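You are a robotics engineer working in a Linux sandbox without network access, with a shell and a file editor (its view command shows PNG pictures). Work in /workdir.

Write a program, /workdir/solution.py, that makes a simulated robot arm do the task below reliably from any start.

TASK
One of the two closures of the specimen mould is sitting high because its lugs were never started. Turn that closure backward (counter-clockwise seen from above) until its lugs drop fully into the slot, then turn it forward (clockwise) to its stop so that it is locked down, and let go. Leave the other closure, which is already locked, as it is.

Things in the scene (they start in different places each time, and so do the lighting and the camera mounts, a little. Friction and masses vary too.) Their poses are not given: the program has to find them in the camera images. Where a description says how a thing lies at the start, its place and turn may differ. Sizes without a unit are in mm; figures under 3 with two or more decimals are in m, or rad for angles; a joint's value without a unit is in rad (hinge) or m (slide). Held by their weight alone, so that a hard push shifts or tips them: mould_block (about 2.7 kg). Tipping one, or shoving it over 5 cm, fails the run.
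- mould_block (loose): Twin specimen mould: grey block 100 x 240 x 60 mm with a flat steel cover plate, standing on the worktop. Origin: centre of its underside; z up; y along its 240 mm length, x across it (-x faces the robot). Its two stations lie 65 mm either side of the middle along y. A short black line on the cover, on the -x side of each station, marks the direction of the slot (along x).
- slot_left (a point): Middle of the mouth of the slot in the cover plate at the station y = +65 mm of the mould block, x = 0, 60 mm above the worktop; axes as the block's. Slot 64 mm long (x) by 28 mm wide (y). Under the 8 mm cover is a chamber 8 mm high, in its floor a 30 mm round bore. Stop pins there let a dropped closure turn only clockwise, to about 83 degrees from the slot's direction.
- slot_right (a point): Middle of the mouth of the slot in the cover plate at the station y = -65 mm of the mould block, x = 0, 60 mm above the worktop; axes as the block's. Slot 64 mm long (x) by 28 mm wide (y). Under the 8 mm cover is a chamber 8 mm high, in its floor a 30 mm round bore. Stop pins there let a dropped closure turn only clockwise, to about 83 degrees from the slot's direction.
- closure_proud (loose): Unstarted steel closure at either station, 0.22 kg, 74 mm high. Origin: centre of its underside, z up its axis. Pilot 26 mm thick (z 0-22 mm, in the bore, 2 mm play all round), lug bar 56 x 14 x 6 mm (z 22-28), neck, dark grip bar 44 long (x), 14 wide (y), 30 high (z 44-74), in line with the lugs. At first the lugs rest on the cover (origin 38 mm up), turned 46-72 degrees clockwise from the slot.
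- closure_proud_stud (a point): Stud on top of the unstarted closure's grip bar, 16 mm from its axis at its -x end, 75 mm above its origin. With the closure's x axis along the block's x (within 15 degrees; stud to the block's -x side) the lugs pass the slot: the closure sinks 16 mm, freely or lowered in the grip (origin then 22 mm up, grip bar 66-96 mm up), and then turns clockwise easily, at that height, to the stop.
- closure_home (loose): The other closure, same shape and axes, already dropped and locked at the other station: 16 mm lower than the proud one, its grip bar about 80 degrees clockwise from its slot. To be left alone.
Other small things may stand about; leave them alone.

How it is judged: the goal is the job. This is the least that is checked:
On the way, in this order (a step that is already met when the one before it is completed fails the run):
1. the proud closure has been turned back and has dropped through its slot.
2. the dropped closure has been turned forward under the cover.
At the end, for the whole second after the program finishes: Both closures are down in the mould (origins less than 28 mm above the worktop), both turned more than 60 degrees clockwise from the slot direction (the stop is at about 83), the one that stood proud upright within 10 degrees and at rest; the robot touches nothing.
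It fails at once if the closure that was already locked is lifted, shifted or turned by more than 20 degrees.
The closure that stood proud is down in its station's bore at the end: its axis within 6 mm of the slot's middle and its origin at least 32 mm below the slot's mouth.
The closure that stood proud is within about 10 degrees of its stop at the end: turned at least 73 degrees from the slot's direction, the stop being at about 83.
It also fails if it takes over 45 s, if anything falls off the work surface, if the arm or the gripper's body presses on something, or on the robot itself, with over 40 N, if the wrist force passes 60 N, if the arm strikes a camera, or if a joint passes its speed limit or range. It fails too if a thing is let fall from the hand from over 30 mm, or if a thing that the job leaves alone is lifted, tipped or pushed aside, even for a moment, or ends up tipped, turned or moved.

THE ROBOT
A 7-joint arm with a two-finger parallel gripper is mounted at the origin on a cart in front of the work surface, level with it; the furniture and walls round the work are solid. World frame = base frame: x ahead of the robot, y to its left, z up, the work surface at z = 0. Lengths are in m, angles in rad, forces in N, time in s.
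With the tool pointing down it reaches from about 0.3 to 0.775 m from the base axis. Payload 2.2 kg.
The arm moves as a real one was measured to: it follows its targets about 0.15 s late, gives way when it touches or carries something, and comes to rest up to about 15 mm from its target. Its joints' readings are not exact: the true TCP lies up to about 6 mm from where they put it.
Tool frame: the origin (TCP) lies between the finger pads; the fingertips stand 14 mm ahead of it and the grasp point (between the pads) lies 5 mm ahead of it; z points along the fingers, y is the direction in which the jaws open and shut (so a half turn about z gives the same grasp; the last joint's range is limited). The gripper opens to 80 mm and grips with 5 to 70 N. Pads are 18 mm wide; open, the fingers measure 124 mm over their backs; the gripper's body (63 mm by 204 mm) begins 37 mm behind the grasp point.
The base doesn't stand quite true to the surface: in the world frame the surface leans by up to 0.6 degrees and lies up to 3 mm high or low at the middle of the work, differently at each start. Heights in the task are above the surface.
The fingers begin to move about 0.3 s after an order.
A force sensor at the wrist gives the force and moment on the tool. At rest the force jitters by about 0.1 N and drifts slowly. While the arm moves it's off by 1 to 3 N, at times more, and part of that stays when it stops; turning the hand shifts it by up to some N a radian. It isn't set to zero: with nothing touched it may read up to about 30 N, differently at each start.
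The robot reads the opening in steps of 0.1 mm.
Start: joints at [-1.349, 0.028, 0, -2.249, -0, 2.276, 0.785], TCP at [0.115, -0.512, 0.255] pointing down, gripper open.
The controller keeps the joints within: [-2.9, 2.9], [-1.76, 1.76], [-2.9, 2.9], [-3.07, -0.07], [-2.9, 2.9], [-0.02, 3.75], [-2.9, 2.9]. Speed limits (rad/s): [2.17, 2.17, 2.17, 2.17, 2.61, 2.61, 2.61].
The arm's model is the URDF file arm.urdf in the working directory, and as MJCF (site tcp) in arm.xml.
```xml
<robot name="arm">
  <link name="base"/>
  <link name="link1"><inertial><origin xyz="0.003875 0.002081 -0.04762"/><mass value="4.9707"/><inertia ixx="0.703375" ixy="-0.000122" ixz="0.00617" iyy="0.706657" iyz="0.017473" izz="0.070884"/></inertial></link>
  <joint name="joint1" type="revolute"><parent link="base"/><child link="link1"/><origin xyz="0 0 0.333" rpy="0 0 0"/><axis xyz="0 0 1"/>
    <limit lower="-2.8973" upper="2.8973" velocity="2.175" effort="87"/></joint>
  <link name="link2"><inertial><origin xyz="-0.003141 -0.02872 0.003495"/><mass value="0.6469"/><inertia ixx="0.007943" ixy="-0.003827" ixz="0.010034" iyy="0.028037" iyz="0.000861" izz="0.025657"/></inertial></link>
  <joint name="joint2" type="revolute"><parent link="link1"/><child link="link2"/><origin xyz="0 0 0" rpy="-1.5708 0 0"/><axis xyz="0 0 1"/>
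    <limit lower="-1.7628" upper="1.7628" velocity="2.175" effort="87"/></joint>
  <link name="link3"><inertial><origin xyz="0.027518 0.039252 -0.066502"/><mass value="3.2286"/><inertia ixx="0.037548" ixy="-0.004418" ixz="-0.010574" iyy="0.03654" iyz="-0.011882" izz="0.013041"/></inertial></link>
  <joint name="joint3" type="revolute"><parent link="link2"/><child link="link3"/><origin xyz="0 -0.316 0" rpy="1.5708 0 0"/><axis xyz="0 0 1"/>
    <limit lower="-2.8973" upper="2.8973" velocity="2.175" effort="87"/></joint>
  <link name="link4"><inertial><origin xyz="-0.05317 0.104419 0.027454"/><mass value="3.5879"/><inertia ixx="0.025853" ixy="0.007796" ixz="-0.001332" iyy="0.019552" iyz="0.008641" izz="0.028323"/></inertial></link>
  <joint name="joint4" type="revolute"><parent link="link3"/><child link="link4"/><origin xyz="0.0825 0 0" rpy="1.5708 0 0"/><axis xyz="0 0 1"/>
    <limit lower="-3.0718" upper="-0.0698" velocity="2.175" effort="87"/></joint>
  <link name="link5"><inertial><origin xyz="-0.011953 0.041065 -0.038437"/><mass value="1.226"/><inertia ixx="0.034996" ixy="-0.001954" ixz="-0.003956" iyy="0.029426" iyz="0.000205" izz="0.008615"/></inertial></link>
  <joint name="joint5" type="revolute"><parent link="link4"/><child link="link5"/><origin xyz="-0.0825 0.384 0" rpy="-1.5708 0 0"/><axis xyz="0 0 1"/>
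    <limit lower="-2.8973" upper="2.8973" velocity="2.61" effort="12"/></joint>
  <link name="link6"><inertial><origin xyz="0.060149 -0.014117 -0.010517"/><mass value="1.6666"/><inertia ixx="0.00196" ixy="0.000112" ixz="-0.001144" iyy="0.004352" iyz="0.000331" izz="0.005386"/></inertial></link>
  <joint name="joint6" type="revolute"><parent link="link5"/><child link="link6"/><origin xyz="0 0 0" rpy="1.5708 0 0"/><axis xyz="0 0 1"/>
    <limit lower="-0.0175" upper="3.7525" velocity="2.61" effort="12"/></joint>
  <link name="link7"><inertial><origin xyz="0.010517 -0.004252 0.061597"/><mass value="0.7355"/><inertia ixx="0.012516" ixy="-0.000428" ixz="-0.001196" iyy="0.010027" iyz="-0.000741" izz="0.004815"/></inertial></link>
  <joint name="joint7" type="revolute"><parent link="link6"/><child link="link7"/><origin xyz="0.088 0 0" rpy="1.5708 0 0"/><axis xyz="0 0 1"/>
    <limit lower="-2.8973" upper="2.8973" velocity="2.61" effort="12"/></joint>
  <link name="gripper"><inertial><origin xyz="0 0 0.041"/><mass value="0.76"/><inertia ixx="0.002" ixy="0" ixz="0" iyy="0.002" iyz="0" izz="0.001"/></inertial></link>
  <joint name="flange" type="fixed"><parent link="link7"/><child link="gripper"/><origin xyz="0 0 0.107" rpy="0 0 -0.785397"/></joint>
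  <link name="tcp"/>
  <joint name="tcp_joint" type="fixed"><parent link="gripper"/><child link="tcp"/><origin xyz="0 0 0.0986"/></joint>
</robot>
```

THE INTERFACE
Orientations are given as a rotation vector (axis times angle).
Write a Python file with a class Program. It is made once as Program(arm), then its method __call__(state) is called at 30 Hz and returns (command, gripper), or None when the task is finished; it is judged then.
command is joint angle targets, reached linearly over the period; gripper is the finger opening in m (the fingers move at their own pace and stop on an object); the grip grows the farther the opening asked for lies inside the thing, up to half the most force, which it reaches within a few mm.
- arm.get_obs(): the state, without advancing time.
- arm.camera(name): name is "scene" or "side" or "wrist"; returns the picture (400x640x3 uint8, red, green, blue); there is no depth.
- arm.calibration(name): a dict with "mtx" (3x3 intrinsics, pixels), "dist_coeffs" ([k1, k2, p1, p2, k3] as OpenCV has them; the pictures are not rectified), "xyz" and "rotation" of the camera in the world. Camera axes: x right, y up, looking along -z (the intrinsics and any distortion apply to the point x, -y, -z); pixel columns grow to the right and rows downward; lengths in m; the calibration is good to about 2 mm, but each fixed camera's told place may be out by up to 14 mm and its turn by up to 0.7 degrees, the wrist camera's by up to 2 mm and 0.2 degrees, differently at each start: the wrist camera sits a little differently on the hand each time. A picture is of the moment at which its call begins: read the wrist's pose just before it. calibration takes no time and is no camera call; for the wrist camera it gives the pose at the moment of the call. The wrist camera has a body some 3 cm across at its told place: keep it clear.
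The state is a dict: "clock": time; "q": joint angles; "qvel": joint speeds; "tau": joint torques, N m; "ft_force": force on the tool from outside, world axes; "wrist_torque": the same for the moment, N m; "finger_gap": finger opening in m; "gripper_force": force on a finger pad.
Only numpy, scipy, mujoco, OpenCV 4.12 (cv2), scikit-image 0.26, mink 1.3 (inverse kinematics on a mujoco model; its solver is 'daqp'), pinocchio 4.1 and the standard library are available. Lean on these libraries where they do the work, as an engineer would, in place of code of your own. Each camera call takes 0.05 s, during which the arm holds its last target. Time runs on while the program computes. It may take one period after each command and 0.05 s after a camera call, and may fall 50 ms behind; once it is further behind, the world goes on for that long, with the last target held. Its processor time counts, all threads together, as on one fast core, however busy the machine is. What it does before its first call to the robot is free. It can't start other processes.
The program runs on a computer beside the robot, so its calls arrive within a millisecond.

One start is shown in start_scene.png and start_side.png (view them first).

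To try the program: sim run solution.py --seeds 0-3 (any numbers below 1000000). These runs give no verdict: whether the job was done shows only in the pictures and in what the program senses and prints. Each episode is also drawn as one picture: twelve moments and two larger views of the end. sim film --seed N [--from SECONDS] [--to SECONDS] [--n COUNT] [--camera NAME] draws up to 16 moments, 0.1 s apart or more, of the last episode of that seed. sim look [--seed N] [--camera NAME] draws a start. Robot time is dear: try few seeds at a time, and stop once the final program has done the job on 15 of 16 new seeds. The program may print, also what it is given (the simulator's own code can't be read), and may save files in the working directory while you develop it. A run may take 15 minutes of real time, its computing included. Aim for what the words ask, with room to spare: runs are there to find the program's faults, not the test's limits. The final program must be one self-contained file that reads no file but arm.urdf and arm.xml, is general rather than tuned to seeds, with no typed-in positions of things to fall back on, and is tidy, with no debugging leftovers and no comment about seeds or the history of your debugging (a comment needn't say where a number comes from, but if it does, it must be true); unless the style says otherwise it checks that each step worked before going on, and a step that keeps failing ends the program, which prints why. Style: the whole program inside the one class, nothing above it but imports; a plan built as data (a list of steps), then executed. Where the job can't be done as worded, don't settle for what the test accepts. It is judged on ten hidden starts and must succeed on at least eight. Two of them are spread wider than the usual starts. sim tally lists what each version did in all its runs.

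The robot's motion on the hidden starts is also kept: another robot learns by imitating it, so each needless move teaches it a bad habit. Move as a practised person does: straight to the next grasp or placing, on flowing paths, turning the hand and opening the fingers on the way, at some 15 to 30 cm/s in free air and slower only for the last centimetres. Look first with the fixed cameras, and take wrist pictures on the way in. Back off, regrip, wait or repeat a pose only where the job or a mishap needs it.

View /workdir/start_scene.png

View /workdir/start_side.png

```bash
cd /workdir; ls -la; cat arm.xml; sim --help; sim run --help; nproc
```

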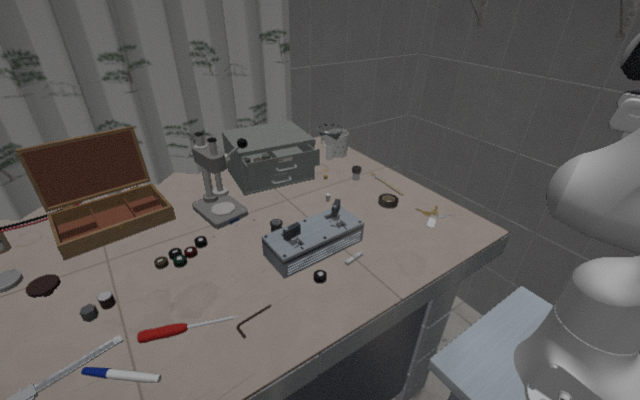

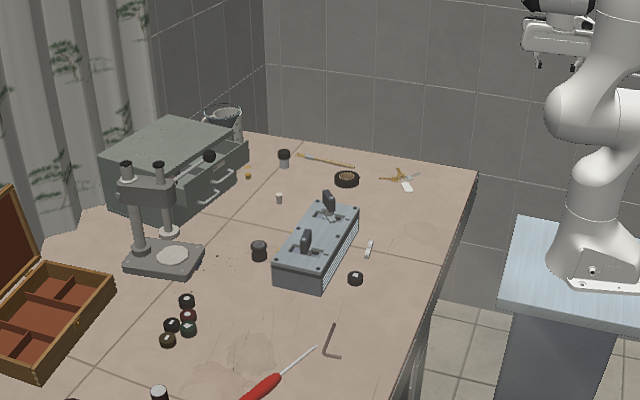

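```text
total 752
drwxr-xr-x  3 agent agent   4096 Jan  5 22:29 .
drwxr-xr-x 23 root  root    4096 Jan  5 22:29 ..
-rw-r--r--  1 agent agent   3571 Jan  1  1970 arm.urdf
-rw-r--r--  1 agent agent   2543 Jan  1  1970 arm.xml
drwxr-xr-x  2 agent agent   4096 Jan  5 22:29 pics
-rw-r--r--  1 agent agent 408092 Jan  1  1970 start_scene.png
-rw-r--r--  1 agent agent 336629 Jan  1  1970 start_side.png
<mujoco model="arm">
  <compiler angle="radian" eulerseq="XYZ"/>
  <worldbody>
    <body name="link1" pos="0 0 0.333" euler="0 0 0">
      <joint name="joint1" axis="0 0 1" range="-2.8973 2.8973" armature="0.135"/>
      <inertial pos="0.003875 0.002081 -0.04762" mass="4.9707" fullinertia="0.703375 0.706657 0.070884 -0.000122 0.00617 0.017473"/>
      <body name="link2" pos="0 0 0" euler="-1.5708 0 0">
        <joint name="joint2" axis="0 0 1" range="-1.7628 1.7628" armature="0.271"/>
        <inertial pos="-0.003141 -0.02872 0.003495" mass="0.6469" fullinertia="0.007943 0.028037 0.025657 -0.003827 0.010034 0.000861"/>
        <body name="link3" pos="0 -0.316 0" euler="1.5708 0 0">
          <joint name="joint3" axis="0 0 1" range="-2.8973 2.8973" armature="0.0984"/>
          <inertial pos="0.027518 0.039252 -0.066502" mass="3.2286" fullinertia="0.037548 0.03654 0.013041 -0.004418 -0.010574 -0.011882"/>
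          <body name="link4" pos="0.0825 0 0" euler="1.5708 0 0">
            <joint name="joint4" axis="0 0 1" range="-3.0718 -0.0698" armature="0.0771"/>
            <inertial pos="-0.05317 0.104419 0.027454" mass="3.5879" fullinertia="0.025853 0.019552 0.028323 0.007796 -0.001332 0.008641"/>
            <body name="link5" pos="-0.0825 0.384 0" euler="-1.5708 0 0">
              <joint name="joint5" axis="0 0 1" range="-2.8973 2.8973" armature="0.0378"/>
              <inertial pos="-0.011953 0.041065 -0.038437" mass="1.226" fullinertia="0.034996 0.029426 0.008615 -0.001954 -0.003956 0.000205"/>
              <body name="link6" pos="0 0 0" euler="1.5708 0 0">
                <joint name="joint6" axis="0 0 1" range="-0.0175 3.7525" armature="0.0402"/>
                <inertial pos="0.060149 -0.014117 -0.010517" mass="1.6666" fullinertia="0.00196 0.004352 0.005386 0.000112 -0.001144 0.000331"/>
                <body name="link7" pos="0.088 0 0" euler="1.5708 0 0">
                  <joint name="joint7" axis="0 0 1" range="-2.8973 2.8973" armature="0.0228"/>
                  <inertial pos="0.010517 -0.004252 0.061597" mass="0.7355" fullinertia="0.012516 0.010027 0.004815 -0.000428 -0.001196 -0.000741"/>
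                  <body name="gripper" pos="0 0 0.107" euler="0 0 -0.785397">
                    <inertial pos="0 0 0.041" mass="0.76" diaginertia="0.002 0.002 0.001"/>
                    <site name="tcp" pos="0 0 0.0986"/>
                  </body>
                </body>
              </body>
            </body>
          </body>
        </body>
      </body>
    </body>
  </worldbody>
</mujoco>usage: sim [-h] {run,look,film,tally} ...

positional arguments:
  {run,look,film,tally}

options:
  -h, --help            show this help message and exit
usage: sim run [-h] [--seeds SEEDS] [--film] program

positional arguments:
  program

options:
  -h, --help     show this help message and exit
  --seeds SEEDS
  --film
4
```

```bash
cd /workdir; sim look --help; sim film --help; mkdir -p data; cat > probe0.py <<'E'
import numpy as np, pickle, time, os
class Program:
    def __init__(s, arm): s.arm=arm
    def __call__(s, st):
        d={'st':st}
        for n in ('scene','side','wrist'):
            d[n]=(s.arm.calibration(n), s.arm.camera(n)); print(n,d[n][0])
        print(st)
        k=int(abs(d['scene'][0]['xyz'][0])*1e7)
        pickle.dump(d,open(f'data/start_{k}.pkl','wb')); print(k)
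        return None
E
sim run probe0.py --seeds 0-1; ls data pics; sim look --seed 2; sim tally
```

```text
usage: sim look [-h] [--seed SEED] [--camera CAMERA]

options:
  -h, --help       show this help message and exit
  --seed SEED
  --camera CAMERA
usage: sim film [-h] [--seed SEED] [--from START] [--to STOP] [--n N]
                [--camera CAMERA]

options:
  -h, --help       show this help message and exit
  --seed SEED
  --from START
  --to STOP
  --n N
  --camera CAMERA
seed 0: ran (1.45 s)
  peaks (forces smoothed over 0.04 s; joint_speed as a share of its limit): {'wrist_N': 0.09, 'joint_speed': 0.0}
  printed:
    scene {'mtx': array([[333.85682718,   0.        , 317.23719226],
           [  0.        , 333.85682718, 205.19603226],
           [  0.        ,   0.        ,   1.        ]]), 'dist_coeffs': array([-0.00742984,  0.        ,  0.        ,  0.        ,  0.        ]), 'xyz': array([-0.02900839,  0.51337281,  0.55862376]), 'rotation': array([ 0.55092557, -1.06388513, -2.04047113])}
    side {'mtx': array([[644.89551996,   0.        , 314.7299937 ],
           [  0.        , 644.89551996, 209.95119715],
           [  0.        ,   0.        ,   1.        ]]), 'dist_coeffs': array([-0.25785651,  0.        ,  0.        ,  0.        ,  0.        ]), 'xyz': array([0.11123636, 1.15527271, 0.7877675 ]), 'rotation': array([ 0.27174682, -1.36011269, -2.45337416])}
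    wrist {'mtx': array([[278.03859238,   0.        , 321.00177511],
           [  0.        , 278.03859238, 199.19493164],
           [  0.        ,   0.        ,   1.        ]]), 'dist_coeffs': array([-0.02965498,  0.        ,  0.        ,  0.        ,  0.        ]), 'xyz': array([ 0.12171254, -0.59025287,  0.33151589]), 'rotation': array([-0.06013657,  0.54180474, -2.87373163])}
    {'clock': 0.0, 'q': array([-1.34911966e+00,  3.15849752e-02,  1.38141317e-04, -2.24815993e+00,
           -1.01493929e-07,  2.27629710e+00,  7.85437520e-01]), 'qvel': array([-8.17190505e-04, -1.33618474e-03, -1.08561067e-03, -6.76424901e-04,
           -9.77388167e-06,  1.57432850e-03,  3.61338374e-04]), 'tau': array([-4.10089371e-02, -3.00685619e+01,  2.62985830e-03,  2.14726941e+01,
            4.77110486e-01,  2.42160279e+00, -4.01607739e-02]), 'ft_force': array([  6.96199289,  13.44819512, -22.53001568]), 'wrist_torque': array([ 0.45842333, -0.01266623,  0.13286429]), 'gripper_force': 0.0, 'finger_gap': 0.080464}
    290083
seed 1: ran (1.45 s)
  peaks (forces smoothed over 0.04 s; joint_speed as a share of its limit): {'wrist_N': 0.11, 'joint_speed': 0.0}
  printed:
    scene {'mtx': array([[333.85682718,   0.        , 317.23719226],
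           [  0.        , 333.85682718, 205.19603226],
           [  0.        ,   0.        ,   1.        ]]), 'dist_coeffs': array([-0.00742984,  0.        ,  0.        ,  0.        ,  0.        ]), 'xyz': array([-0.00491426,  0.53749845,  0.55283991]), 'rotation': array([ 0.54736639, -1.0522237 , -1.98080803])}
    side {'mtx': array([[644.89551996,   0.        , 314.7299937 ],
           [  0.        , 644.89551996, 209.95119715],
           [  0.        ,   0.        ,   1.        ]]), 'dist_coeffs': array([-0.25785651,  0.        ,  0.        ,  0.        ,  0.        ]), 'xyz': array([0.1355738 , 1.1642424 , 0.80609089]), 'rotation': array([ 0.23765485, -1.35647401, -2.47013372])}
    wrist {'mtx': array([[278.03859238,   0.        , 321.00177511],
           [  0.        , 278.03859238, 199.19493164],
           [  0.        ,   0.        ,   1.        ]]), 'dist_coeffs': array([-0.02965498,  0.        ,  0.        ,  0.        ,  0.        ]), 'xyz': array([ 0.12171232, -0.59025205,  0.33151844]), 'rotation': array([-0.06013628,  0.54180126, -2.87373193])}
    {'clock': 0.0, 'q': array([-1.34909579e+00,  3.16006440e-02,  1.04380155e-04, -2.24818565e+00,
            6.59332700e-06,  2.27635867e+00,  7.85389932e-01]), 'qvel': array([-0.00067679, -0.00041141,  0.00091389,  0.0004791 ,  0.00064256,
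            0.00107838,  0.00017654]), 'tau': array([  0.23782603, -30.1481481 ,   0.2758038 ,  21.44081896,
             0.48240314,   2.41769992,  -0.04031671]), 'ft_force': array([  2.02123698, -12.77261223,  -5.80837563]), 'wrist_torque': array([ 0.02830918, -0.02479883,  0.05375133]), 'gripper_force': 0.0, 'finger_gap': 0.080464}
    49142
2 run
data:
start_290083.pkl
start_49142.pkl

pics:
picture: /workdir/pics/look_1.png
version 1, probe0.py: 2 runs, on seeds 0-1; peak wrist force 0 N, highest fall 0 mm, largest shift of a thing to be left alone 0 mm
The program as it stands hasn't run.
```

```bash
cd /workdir; for s in 3 4 5 6 7 8; do sim look --seed $s --camera side; done; sim look --seed 3 --camera wrist; python -c "
import cv2,glob,numpy as np
for f in sorted(glob.glob('pics/*')): print(f,cv2.imread(f).shape)
I=[cv2.imread(f'pics/look_{i}.png') for i in range(2,8)]
cv2.imwrite('m.png',np.vstack([np.hstack(I[i:i+2]) for i in (0,2,4)]))"
```

View /workdir/m.png

View /workdir/pics/look_8.png

```text
picture: /workdir/pics/look_2.png
picture: /workdir/pics/look_3.png
picture: /workdir/pics/look_4.png
picture: /workdir/pics/look_5.png
picture: /workdir/pics/look_6.png
picture: /workdir/pics/look_7.png
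picture: /workdir/pics/look_8.png
pics/look_1.png (400, 640, 3)
pics/look_2.png (400, 640, 3)
pics/look_3.png (400, 640, 3)
pics/look_4.png (400, 640, 3)
pics/look_5.png (400, 640, 3)
pics/look_6.png (400, 640, 3)
pics/look_7.png (400, 640, 3)
pics/look_8.png (400, 640, 3)
```

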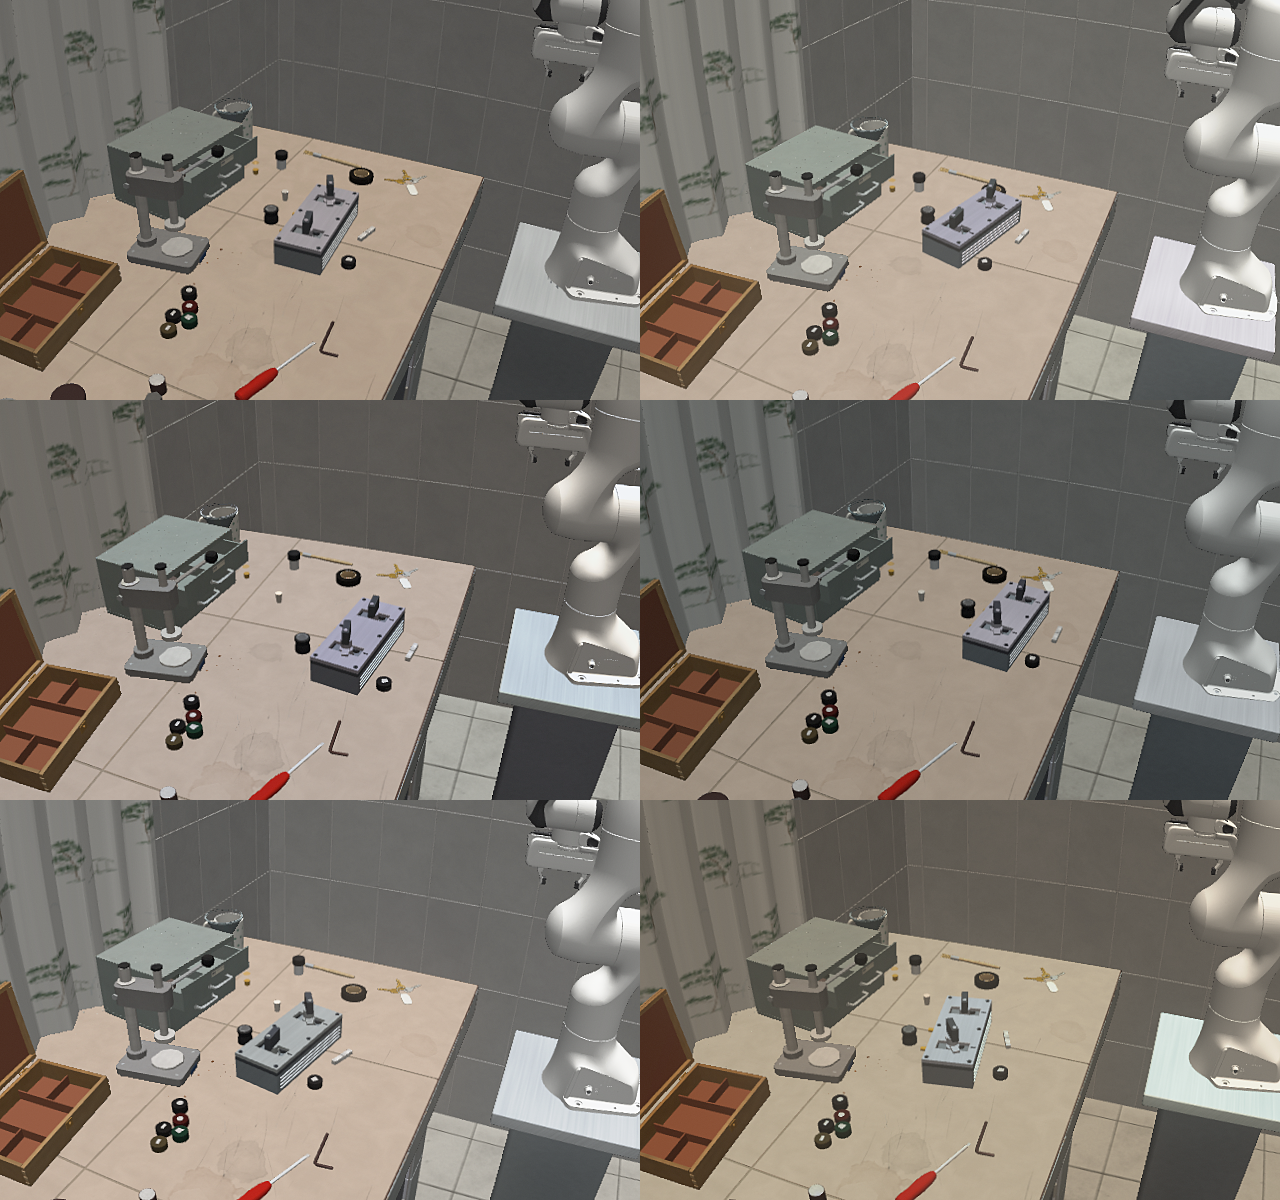

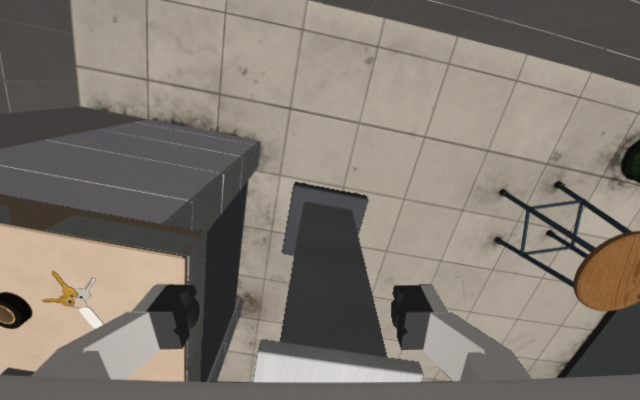

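```bash
cd /workdir; cat > u.py <<'E'
import numpy as np, cv2, pickle, glob
from scipy.spatial.transform import Rotation as R
def proj(c,P):
    Rm=R.from_rotvec(c['rotation']).as_matrix()@np.diag([1,-1,-1])
    p=(P-c['xyz'])@Rm; x=p[...,:2]/p[...,2:]
    r2=(x**2).sum(-1,keepdims=True); x=x*(1+c['dist_coeffs'][0]*r2)
    return x*c['mtx'][0,0]+c['mtx'][:2,2]
def ortho(c,im,z,x0,x1,y0,y1,res):
    X,Y=np.meshgrid(np.arange(x1,x0,-res),np.arange(y1,y0,-res),indexing='ij')
    uv=proj(c,np.stack([X,Y,X*0+z],-1)).astype('f4')
    return cv2.remap(im,uv[...,0],uv[...,1],cv2.INTER_CUBIC)
E
python -c "
from u import *
d=pickle.load(open('data/start_290083.pkl','rb'))
a=np.hstack([ortho(*d[n],0.06,.3,.7,-.3,.3,.001) for n in('scene','side')])
b=np.hstack([ortho(*d[n],0.0,0,1,-.9,.3,.003) for n in('scene','side','wrist')])
c=np.hstack([cv2.resize(d[n][1][180:300,240:390],None,fx=4,fy=4,interpolation=cv2.INTER_CUBIC) for n in('scene','side')])
cv2.imwrite('m.png',np.vstack([a[:,:1200],b[:,:1200],c])[...,::-1])"
```

View /workdir/m.png

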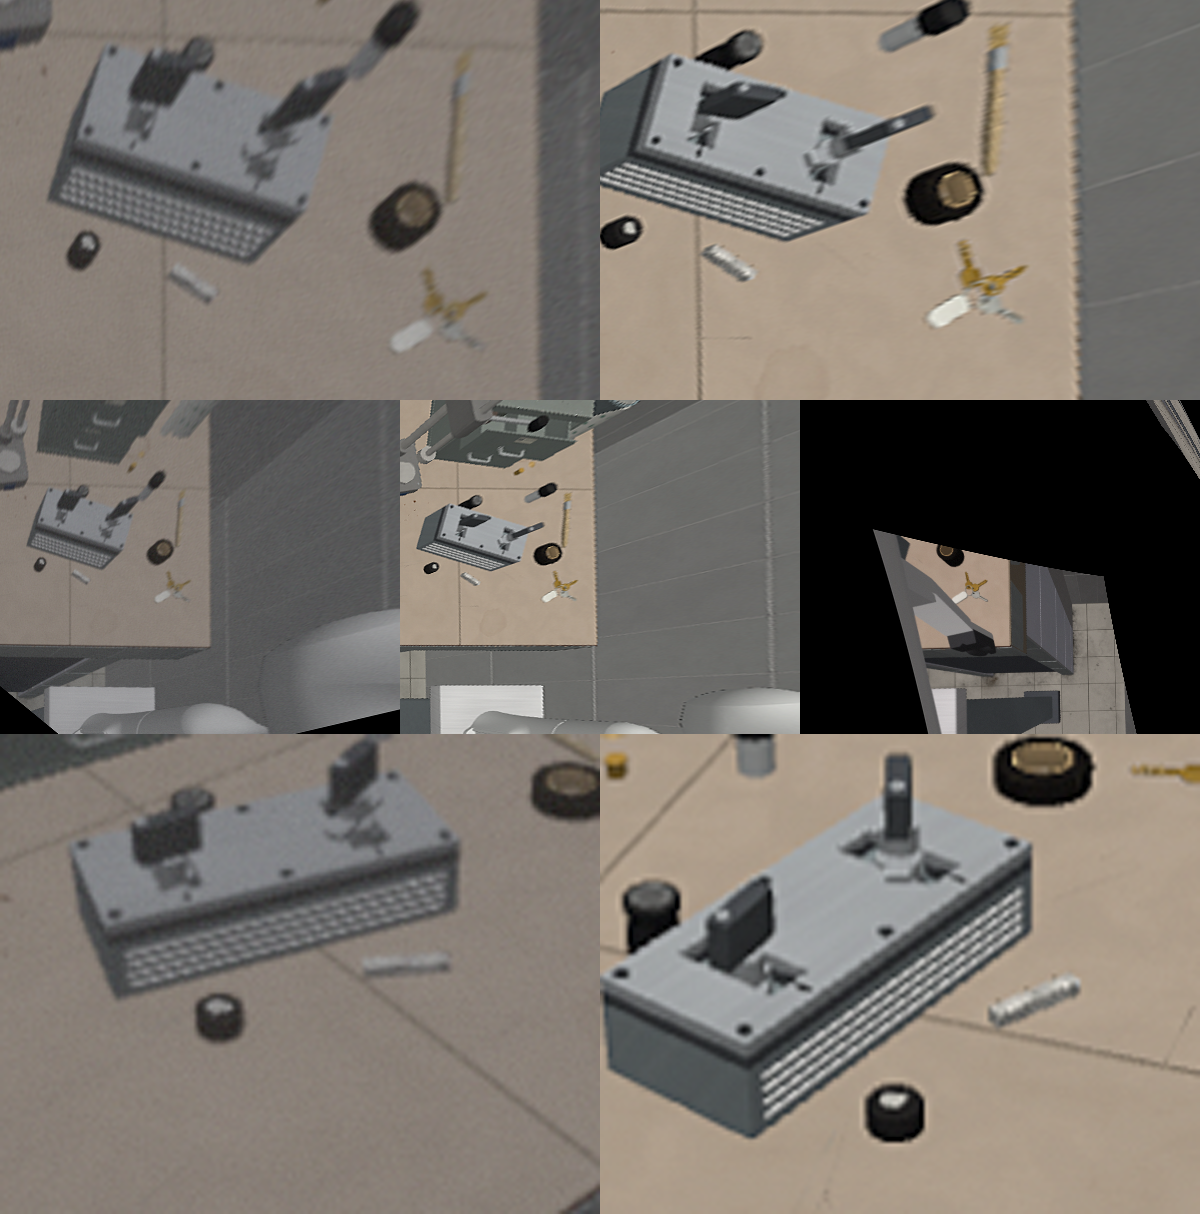

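```bash
cd /workdir; cat > probe1.py <<'E'
import numpy as np, pickle, mujoco
from scipy.spatial.transform import Rotation as R
class Program:
    def __init__(s, arm):
        s.arm=arm; s.m=mujoco.MjModel.from_xml_path('arm.xml'); s.d=mujoco.MjData(s.m); s.g=s.run(); s.log=[]; s.pics=[]
    def fk(s,q):
        s.d.qpos[:]=q; mujoco.mj_kinematics(s.m,s.d); mujoco.mj_comPos(s.m,s.d)
        return s.d.site_xpos[0].copy(), s.d.site_xmat[0].reshape(3,3).copy()
    def ik(s,p,yaw,q):
        Rt=R.from_euler('xz',[np.pi,yaw]).as_matrix(); q=q.copy(); J=np.zeros((6,7))
        for i in range(4):
            pp,RR=s.fk(q); mujoco.mj_jacSite(s.m,s.d,J[:3],J[3:],0)
            q+=np.linalg.pinv(J)@np.r_[p-pp,R.from_matrix(Rt@RR.T).as_rotvec()]
        return q
    def snap(s):
        s.pics.append((s.arm.get_obs(),s.arm.calibration('wrist'),s.arm.camera('wrist')))
    def run(s):
        s.q=s.st['q'].copy(); p,Rm=s.fk(s.q); x=np.r_[p,np.arctan2(Rm[1,0],Rm[0,0])]
        for goal,T in (([.56,.05,.22,-1.4],3),([.56,.05,.15,-1.4],1),([.56,.05,.15,-.3],1.2),([.56,.05,.134,-.3],.8),([.56,.05,.134,-1.75],1.6)):
            n=int(T*30); goal=np.array(goal)
            for i in range(1,n+25):
                u=min(1,i/n); u=u**3*(10-15*u+6*u*u); y=x+(goal-x)*u
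                s.q=s.ik(y[:3],y[3],s.q); s.log.append((s.st,s.q,y))
                if T==3 and i in(55,65,75): s.snap()
                yield s.q,.045
            x=goal; s.snap()
        pickle.dump((s.log,s.pics),open('data/p1.pkl','wb'))
    def __call__(s, st):
        s.st=st; return next(s.g,None)
E
sim run probe1.py --seeds 0; python -c "
from u import *
from probe1 import Program
np.set_printoptions(precision=2,suppress=True,linewidth=200)
L,P=pickle.load(open('data/p1.pkl','rb')); p=Program(None)
for st,q,y in L[::5]:
    x,Rm=p.fk(st['q']); print('%.2f'%st['clock'],y,(x-y[:3])*1e3,(st['q']-q)*1e3,st['ft_force'],st['wrist_torque'])
I=[p[2] for p in P]
cv2.imwrite('m.png',np.vstack([np.hstack(I[i:i+2]) for i in (0,2,4)])[...,::-1])"; python -c "import matplotlib"
```

View /workdir/m.png

```text
seed 0: ran (13.3 s)
  peaks (forces smoothed over 0.04 s; joint_speed as a share of its limit): {'wrist_N': 2.75, 'joint_speed': 0.57}
seed 0 drawn, picture: /workdir/pics/film_3_0.png
1 run
0.00 [ 0.12 -0.51  0.25 -1.35] [-0.01 -0.01  0.  ] [-0.01  1.52 -0.01  2.8   0.02 -4.73 -0.03] [  6.96  13.45 -22.53] [ 0.46 -0.01  0.13]
0.17 [ 0.12 -0.51  0.25 -1.35] [-1.17 -1.48 -0.12] [-1.43  5.1  -1.39  7.06  0.1  -5.75 -3.04] [  6.97  13.56 -22.28] [ 0.45 -0.01  0.14]
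0.33 [ 0.12 -0.5   0.25 -1.35] [-6.75 -8.21 -0.51] [ -8.24  20.88  -7.96  26.22   0.12 -10.74 -17.14] [  6.46  13.23 -22.36] [0.44 0.02 0.13]
0.50 [ 0.13 -0.49  0.25 -1.35] [-15.05 -20.21  -2.17] [-19.33  52.01 -18.72  61.41  -0.57 -20.73 -48.29] [  6.11  13.1  -22.15] [0.39 0.05 0.14]
0.67 [ 0.15 -0.46  0.25 -1.35] [-21.51 -33.55  -5.01] [-29.91  90.31 -30.29 101.44  -4.59 -34.79 -79.28] [  6.06  13.27 -22.25] [0.34 0.04 0.13]
0.83 [ 0.18 -0.43  0.25 -1.36] [-27.75 -44.76  -4.7 ] [ -41.09  114.34  -45.13  128.77  -16.39  -50.07 -102.47] [  4.6   12.06 -22.27] [0.32 0.02 0.13]
1.00 [ 0.22 -0.38  0.25 -1.36] [-33.73 -53.61  -3.18] [ -54.5   122.76  -63.06  136.1   -37.29  -57.42 -122.86] [  6.43  13.13 -23.37] [0.32 0.01 0.12]
1.17 [ 0.26 -0.33  0.24 -1.37] [-37.75 -59.68  -2.47] [ -69.23  116.49  -81.76  121.56  -56.08  -53.7  -144.03] [  7.    12.61 -23.43] [ 0.33 -0.01  0.12]
1.33 [ 0.3  -0.28  0.24 -1.37] [-40.62 -62.43  -1.62] [ -80.32   90.38  -98.71   87.36  -68.18  -47.84 -164.17] [  4.53  13.42 -23.17] [ 0.33 -0.04  0.11]
1.50 [ 0.35 -0.22  0.24 -1.38] [-42.89 -61.77  -0.23] [ -78.13   43.36 -111.47   38.    -63.    -43.79 -181.98] [  7.31  14.81 -22.65] [ 0.38 -0.07  0.11]
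1.67 [ 0.39 -0.16  0.23 -1.38] [-44.82 -58.49   1.45] [ -58.4   -15.65 -117.93  -16.72  -33.72  -40.43 -196.49] [  8.37  12.05 -21.67] [ 0.41 -0.14  0.11]
1.88 [ 0.44 -0.11  0.23 -1.39] [-38.63 -36.08   2.85] [ -14.75  -81.35  -81.34  -70.26   18.72  -22.42 -159.14] [  8.14  14.25 -23.34] [ 0.59 -0.16  0.11]
2.05 [ 0.47 -0.06  0.23 -1.39] [-49.06 -45.1    5.95] [ -13.77 -147.48  -92.62 -118.06   99.3   -15.54 -222.48] [  7.6   12.71 -22.41] [0.39 0.02 0.12]
2.27 [ 0.51 -0.02  0.22 -1.39] [-36.46 -27.41   6.56] [ -21.48 -147.37  -35.19 -109.15  123.27    1.63 -177.39] [  7.49  15.67 -21.74] [ 0.62 -0.13  0.13]
2.43 [ 0.53  0.01  0.22 -1.4 ] [-36.16 -29.83   5.08] [ -49.57 -152.76  -12.59 -122.67  137.49   22.84 -180.6 ] [  7.05  13.11 -24.  ] [ 0.44 -0.02  0.13]
2.65 [ 0.55  0.03  0.22 -1.4 ] [-20.6  -15.32   3.45] [ -42.08  -97.4     7.29  -89.17   81.33   43.74 -104.17] [  7.94  14.07 -22.37] [ 0.55 -0.09  0.14]
2.82 [ 0.56  0.05  0.22 -1.4 ] [-14.97 -10.46  -0.03] [-41.65 -67.26  13.31 -76.56  60.64  54.69 -79.92] [  7.14  13.7  -22.99] [ 0.47 -0.03  0.13]
2.98 [ 0.56  0.05  0.22 -1.4 ] [-8.24 -4.26 -0.9 ] [-31.93 -36.94  15.92 -50.5   36.84  46.38 -52.08] [  7.26  13.11 -22.41] [ 0.49 -0.05  0.13]
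3.15 [ 0.56  0.05  0.22 -1.4 ] [-3.65  1.09 -1.63] [-18.14 -15.31  13.34 -29.38  21.64  36.08 -32.48] [  7.37  13.63 -23.03] [ 0.48 -0.06  0.12]
3.32 [ 0.56  0.05  0.22 -1.4 ] [-2.5   0.66 -2.31] [-16.17  -9.    10.98 -23.8   18.1   32.75 -30.09] [  7.23  12.95 -22.7 ] [ 0.44 -0.05  0.13]
3.48 [ 0.56  0.05  0.22 -1.4 ] [-2.41  0.39 -2.29] [-16.09  -8.78  10.48 -23.31  17.99  32.2  -30.08] [  6.83  13.51 -22.57] [ 0.45 -0.04  0.13]
3.65 [ 0.56  0.05  0.22 -1.4 ] [-2.45  0.48 -2.31] [-15.94  -8.8   10.5  -23.36  17.96  32.11 -30.07] [  6.76  13.5  -22.59] [ 0.45 -0.04  0.13]
3.82 [ 0.56  0.05  0.22 -1.4 ] [-2.44  0.46 -2.3 ] [-15.97  -8.8   10.5  -23.33  17.96  32.1  -30.12] [  6.85  13.54 -22.56] [ 0.45 -0.04  0.13]
4.03 [ 0.56  0.05  0.22 -1.4 ] [-2.44  0.48 -2.11] [-16.09  -9.19  10.68 -23.22  18.35  31.74 -30.36] [  6.72  13.52 -22.57] [ 0.45 -0.05  0.13]
4.20 [ 0.56  0.05  0.21 -1.4 ] [-2.44  0.42  3.76] [-21.36 -21.12  16.79 -19.67  30.7   20.   -38.83] [  6.84  13.46 -22.39] [ 0.45 -0.04  0.13]
4.37 [ 0.56  0.05  0.2  -1.4 ] [-2.83 -0.   17.19] [-32.75 -48.6   31.19 -11.51  56.64 -11.32 -56.26] [  6.39  13.62 -22.63] [ 0.46 -0.05  0.13]
4.53 [ 0.56  0.05  0.18 -1.4 ] [-5.1  -1.23 25.85] [-40.27 -65.8   42.83  -4.23  73.44 -51.27 -67.34] [  7.64  14.45 -22.66] [ 0.49 -0.11  0.12]
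4.70 [ 0.56  0.05  0.16 -1.4 ] [-6.44 -2.2  22.26] [-37.92 -54.88  41.77  -1.39  66.67 -65.09 -63.02] [  6.69  12.37 -22.27] [ 0.49 -0.13  0.12]
4.87 [ 0.56  0.05  0.15 -1.4 ] [-5.91 -1.8   8.74] [-25.94 -21.67  26.7   -0.95  41.23 -44.85 -46.78] [  7.4   12.88 -23.1 ] [ 0.47 -0.14  0.11]
5.03 [ 0.56  0.05  0.15 -1.4 ] [-5.59 -0.95 -2.04] [-15.88   3.67  13.84  -0.94  20.37 -25.03 -32.94] [  7.2   13.28 -23.54] [ 0.47 -0.16  0.11]
5.20 [ 0.56  0.05  0.15 -1.4 ] [-5.08 -0.44 -2.75] [-14.08   5.91  12.57  -0.61  17.03 -21.48 -30.16] [  6.92  13.1  -22.77] [ 0.47 -0.15  0.1 ]
5.37 [ 0.56  0.05  0.15 -1.4 ] [-5.03 -0.28 -2.71] [-13.81   5.87  12.59  -0.6   16.77 -21.22 -29.92] [  7.    13.3  -22.48] [ 0.46 -0.14  0.11]
5.53 [ 0.56  0.05  0.15 -1.4 ] [-5.04 -0.28 -2.74] [-13.84   5.92  12.61  -0.61  16.75 -21.26 -29.9 ] [  6.94  13.27 -22.64] [ 0.47 -0.14  0.11]
5.70 [ 0.56  0.05  0.15 -1.4 ] [-5.03 -0.34 -2.73] [-13.84   5.88  12.51  -0.6   16.75 -21.23 -29.89] [  6.85  13.37 -22.58] [ 0.47 -0.14  0.11]
5.92 [ 0.56  0.05  0.15 -1.39] [-5.03 -0.29 -2.72] [-12.89   5.56  11.62  -0.67  17.46 -21.03 -24.84] [  7.03  13.36 -22.61] [ 0.46 -0.14  0.11]
6.08 [ 0.56  0.05  0.15 -1.32] [-4.98 -0.43 -2.72] [  0.29   0.86  -1.95  -1.36  25.89 -18.5   46.78] [  6.95  13.67 -22.75] [ 0.49 -0.13  0.11]
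6.25 [ 0.56  0.05  0.15 -1.12] [-4.63 -1.19 -2.7 ] [ 32.95 -11.62 -35.27  -3.35  37.37 -11.61 200.06] [  6.27  13.09 -22.67] [ 0.49 -0.13  0.08]
6.42 [ 0.56  0.05  0.15 -0.85] [-3.98 -0.28 -1.7 ] [ 73.35 -30.56 -73.85  -6.41  56.55  -0.52 311.47] [  4.54  13.97 -23.49] [ 0.49 -0.05  0.09]
6.58 [ 0.56  0.05  0.15 -0.58] [-2.82  0.17 -0.13] [ 83.93 -43.3  -84.74  -9.91  64.78  12.44 337.15] [  3.63  12.73 -22.98] [ 0.45 -0.01  0.1 ]
6.75 [ 0.56  0.05  0.15 -0.38] [-2.09 -0.69 -0.87] [ 68.09 -40.35 -72.84 -12.65  55.97  22.93 268.94] [  3.23  12.44 -22.6 ] [0.35 0.04 0.09]
6.92 [ 0.56  0.05  0.15 -0.31] [-1.64 -0.43 -1.92] [ 42.64 -27.6  -48.77 -13.81  35.42  27.55 146.27] [  1.2  12.5 -21.9] [0.29 0.05 0.08]
7.08 [ 0.56  0.05  0.15 -0.3 ] [-1.37  0.13 -2.31] [ 24.19 -16.95 -29.91 -13.91  18.25  27.9   49.29] [  1.89  12.06 -22.45] [0.25 0.06 0.08]
7.25 [ 0.56  0.05  0.15 -0.3 ] [-1.24  0.58 -2.27] [ 20.46 -14.58 -25.28 -13.89  12.82  27.91  21.28] [  1.73  12.02 -23.14] [0.24 0.06 0.05]
7.42 [ 0.56  0.05  0.15 -0.3 ] [-1.22  0.89 -2.14] [ 20.44 -14.6  -24.54 -13.93  11.46  27.85  16.34] [  1.63  11.75 -22.81] [0.25 0.06 0.04]
7.58 [ 0.56  0.05  0.15 -0.3 ] [-1.18  0.9  -2.11] [ 20.46 -14.62 -24.51 -13.9   11.12  27.91  15.25] [  1.97  11.67 -22.82] [0.24 0.07 0.05]
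7.75 [ 0.56  0.05  0.15 -0.3 ] [-1.19  0.88 -2.12] [ 20.46 -14.63 -24.54 -13.91  11.09  27.9   15.03] [  1.89  11.74 -22.94] [0.24 0.06 0.05]
7.97 [ 0.56  0.05  0.15 -0.3 ] [-1.2   0.86 -1.89] [ 20.   -15.08 -24.02 -13.91  11.66  27.46  14.6 ] [  1.92  11.7  -22.91] [0.25 0.06 0.05]
8.13 [ 0.56  0.05  0.15 -0.3 ] [-1.2   0.84  1.2 ] [ 14.74 -21.21 -17.35 -14.1   18.38  22.75  10.07] [  1.96  11.67 -22.91] [0.25 0.06 0.05]
8.30 [ 0.56  0.05  0.14 -0.3 ] [-1.51  1.02  5.76] [  4.84 -29.25  -4.73 -14.58  26.96  13.9    1.54] [  1.99  11.47 -22.37] [0.24 0.06 0.04]
8.47 [ 0.56  0.05  0.14 -0.3 ] [-2.82  1.5   6.25] [ -3.73 -27.13   5.43 -15.25  27.38   6.22  -5.82] [  1.26  11.68 -22.56] [0.26 0.04 0.04]
8.63 [ 0.56  0.05  0.13 -0.3 ] [-4.51  0.34  1.86] [ -6.45 -16.21   4.67 -15.55  19.38   3.82  -8.18] [  1.71  10.71 -23.41] [0.22 0.05 0.04]
8.80 [ 0.56  0.05  0.13 -0.3 ] [-4.79  0.09 -0.81] [ -6.51  -8.23   3.24 -14.04  14.12   3.78  -8.17] [  1.86  11.89 -22.82] [0.24 0.02 0.03]
8.97 [ 0.56  0.05  0.13 -0.3 ] [-4.23  0.02 -0.57] [ -6.48  -7.59   3.28 -12.69  13.61   3.8   -8.22] [  1.46  11.47 -22.39] [0.23 0.03 0.04]
9.13 [ 0.56  0.05  0.13 -0.3 ] [-4.18 -0.01 -0.54] [ -6.49  -7.57   3.26 -12.58  13.61   3.8   -8.18] [  1.5   11.64 -22.51] [0.23 0.03 0.05]
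9.30 [ 0.56  0.05  0.13 -0.3 ] [-4.17 -0.02 -0.52] [ -6.49  -7.61   3.26 -12.55  13.57   3.79  -8.19] [  1.52  11.58 -22.49] [0.23 0.03 0.04]
9.47 [ 0.56  0.05  0.13 -0.3 ] [-4.17 -0.03 -0.52] [ -6.5   -7.61   3.25 -12.56  13.54   3.78  -8.18] [  1.56  11.58 -22.56] [0.23 0.03 0.04]
9.68 [ 0.56  0.05  0.13 -0.31] [-4.16  0.01 -0.51] [ -8.67  -6.27   5.64 -12.32  11.26   2.9  -20.67] [  1.58  11.58 -22.57] [0.23 0.03 0.04]
9.85 [ 0.56  0.05  0.13 -0.39] [-4.11 -0.1  -0.51] [-21.39   1.29  19.01 -10.95  -1.94  -2.06 -90.82] [  1.58  11.73 -22.32] [0.24 0.03 0.06]
10.02 [ 0.56  0.05  0.13 -0.56] [-3.96 -1.28 -1.11] [ -46.24   16.44   43.43   -7.6   -29.15  -11.9  -191.05] [  1.3   12.59 -23.41] [0.24 0.04 0.07]
10.18 [ 0.56  0.05  0.13 -0.8 ] [-3.49 -1.72 -3.51] [ -67.82   36.58   66.46    0.16  -62.66  -24.83 -276.38] [  2.01  13.33 -22.63] [0.28 0.02 0.09]
10.35 [ 0.56  0.05  0.13 -1.08] [-2.59 -0.26 -6.63] [ -79.61   54.25   80.76   10.09  -76.87  -32.86 -331.58] [  3.36  11.91 -23.45] [ 0.35 -0.01  0.08]
10.52 [ 0.56  0.05  0.13 -1.35] [-1.95  0.09 -7.9 ] [ -80.71   56.46   82.03   14.32  -76.57  -33.01 -337.81] [  4.83  12.81 -22.52] [ 0.4  -0.04  0.1 ]
10.68 [ 0.56  0.05  0.13 -1.57] [-1.31  0.09 -7.09] [ -69.71   48.43   71.81   16.56  -66.29  -33.17 -290.06] [  6.95  13.19 -21.01] [ 0.47 -0.09  0.1 ]
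10.85 [ 0.56  0.05  0.13 -1.7 ] [-0.85  0.1  -6.14] [ -50.64   38.86   53.5    17.79  -51.01  -32.62 -201.8 ] [  6.85  12.5  -23.46] [ 0.53 -0.15  0.1 ]
11.02 [ 0.56  0.05  0.13 -1.75] [-0.58 -0.2  -5.72] [ -31.33   31.52   33.85   18.2   -35.44  -31.01 -102.84] [  8.57  12.63 -22.56] [ 0.54 -0.2   0.11]
11.18 [ 0.56  0.05  0.13 -1.75] [-0.43 -0.53 -5.52] [-19.75  27.43  21.66  18.25 -25.12 -29.74 -37.17] [  8.14  13.06 -23.48] [ 0.54 -0.21  0.12]
11.35 [ 0.56  0.05  0.13 -1.75] [-0.36 -0.87 -5.43] [-17.89  26.51  19.06  18.3  -21.71 -29.46 -19.17] [  8.27  12.73 -23.03] [ 0.53 -0.21  0.13]
11.52 [ 0.56  0.05  0.13 -1.75] [-0.39 -1.01 -5.49] [-17.9   26.54  18.72  18.26 -20.75 -29.37 -15.91] [  8.51  12.79 -23.16] [ 0.54 -0.21  0.13]
11.68 [ 0.56  0.05  0.13 -1.75] [-0.39 -0.97 -5.48] [-17.87  26.53  18.73  18.27 -20.55 -29.35 -15.22] [  8.58  12.85 -22.85] [ 0.54 -0.21  0.12]
11.85 [ 0.56  0.05  0.13 -1.75] [-0.39 -0.98 -5.49] [-17.87  26.53  18.71  18.26 -20.47 -29.35 -15.01] [  8.53  12.82 -23.01] [ 0.54 -0.21  0.13]
Traceback (most recent call last):
  File "<string>", line 1, in <module>
    import matplotlib
ModuleNotFoundError: No module named 'matplotlib'
```

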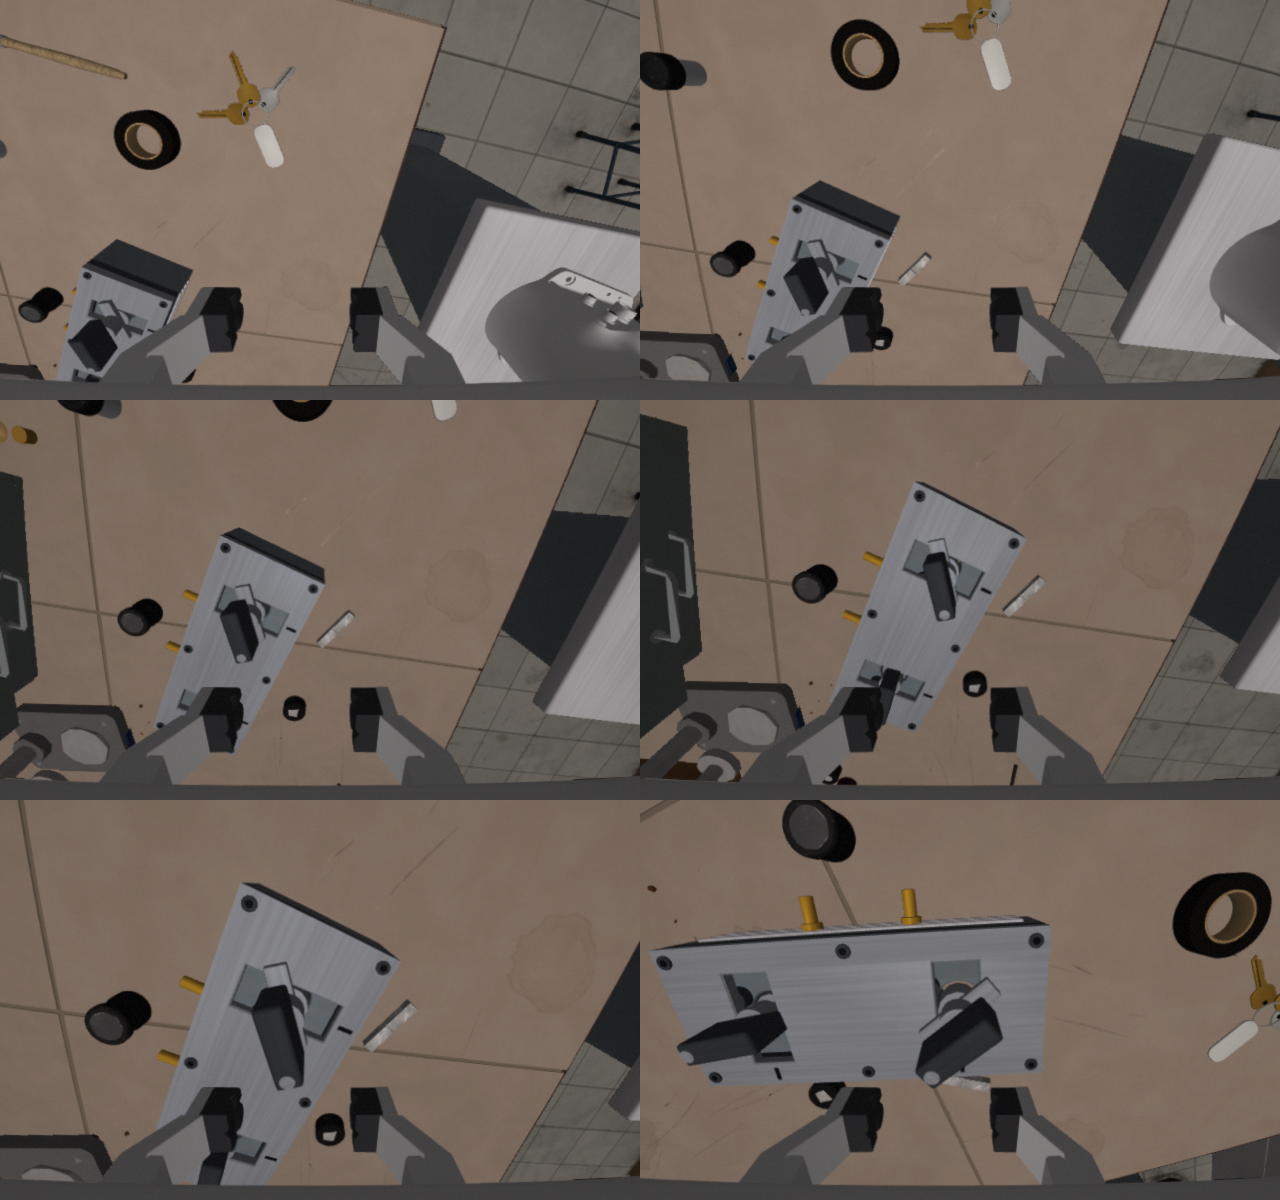

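```bash
cd /workdir; python -c "
from u import *
from probe1 import Program
np.set_printoptions(precision=4,suppress=True,linewidth=200)
L,P=pickle.load(open('data/p1.pkl','rb')); p=Program(None)
for st,c,im in P:
    x,Rm=p.fk(st['q']); print(Rm.T@(c['xyz']-x), R.from_matrix(Rm.T@R.from_rotvec(c['rotation']).as_matrix()).as_rotvec(), st['finger_gap'])
a=np.hstack([ortho(*P[i][1:],0.06,.48,.68,-.05,.23,.0004)[:500,:700] for i in(3,5)])
b=cv2.resize(P[5][2][100:400,0:467],None,fx=3,fy=3,interpolation=cv2.INTER_CUBIC)[:,:1400]
cv2.imwrite('m.png',np.clip(np.vstack([a,b])[...,::-1]*1.6,0,255))
# stiffness
"
```

View /workdir/m.png

```text
[ 0.0774  0.0111 -0.0788] [2.0185 2.0212 0.3774] 0.045047
[ 0.0774  0.0111 -0.0788] [2.0185 2.0212 0.3774] 0.045047
[ 0.0774  0.0111 -0.0788] [2.0185 2.0212 0.3774] 0.045047
[ 0.0774  0.0111 -0.0788] [2.0185 2.0212 0.3774] 0.045047
[ 0.0774  0.0111 -0.0788] [2.0184 2.0212 0.3774] 0.045047
[ 0.0774  0.0111 -0.0788] [2.0185 2.0212 0.3774] 0.045047
[ 0.0774  0.0111 -0.0788] [2.0184 2.0212 0.3774] 0.045047
[ 0.0774  0.0111 -0.0788] [2.0186 2.0211 0.3774] 0.045047
[ WARN:0@0.691] global loadsave.cpp:1063 imwrite_ Unsupported depth image for selected encoder is fallbacked to CV_8U.
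```

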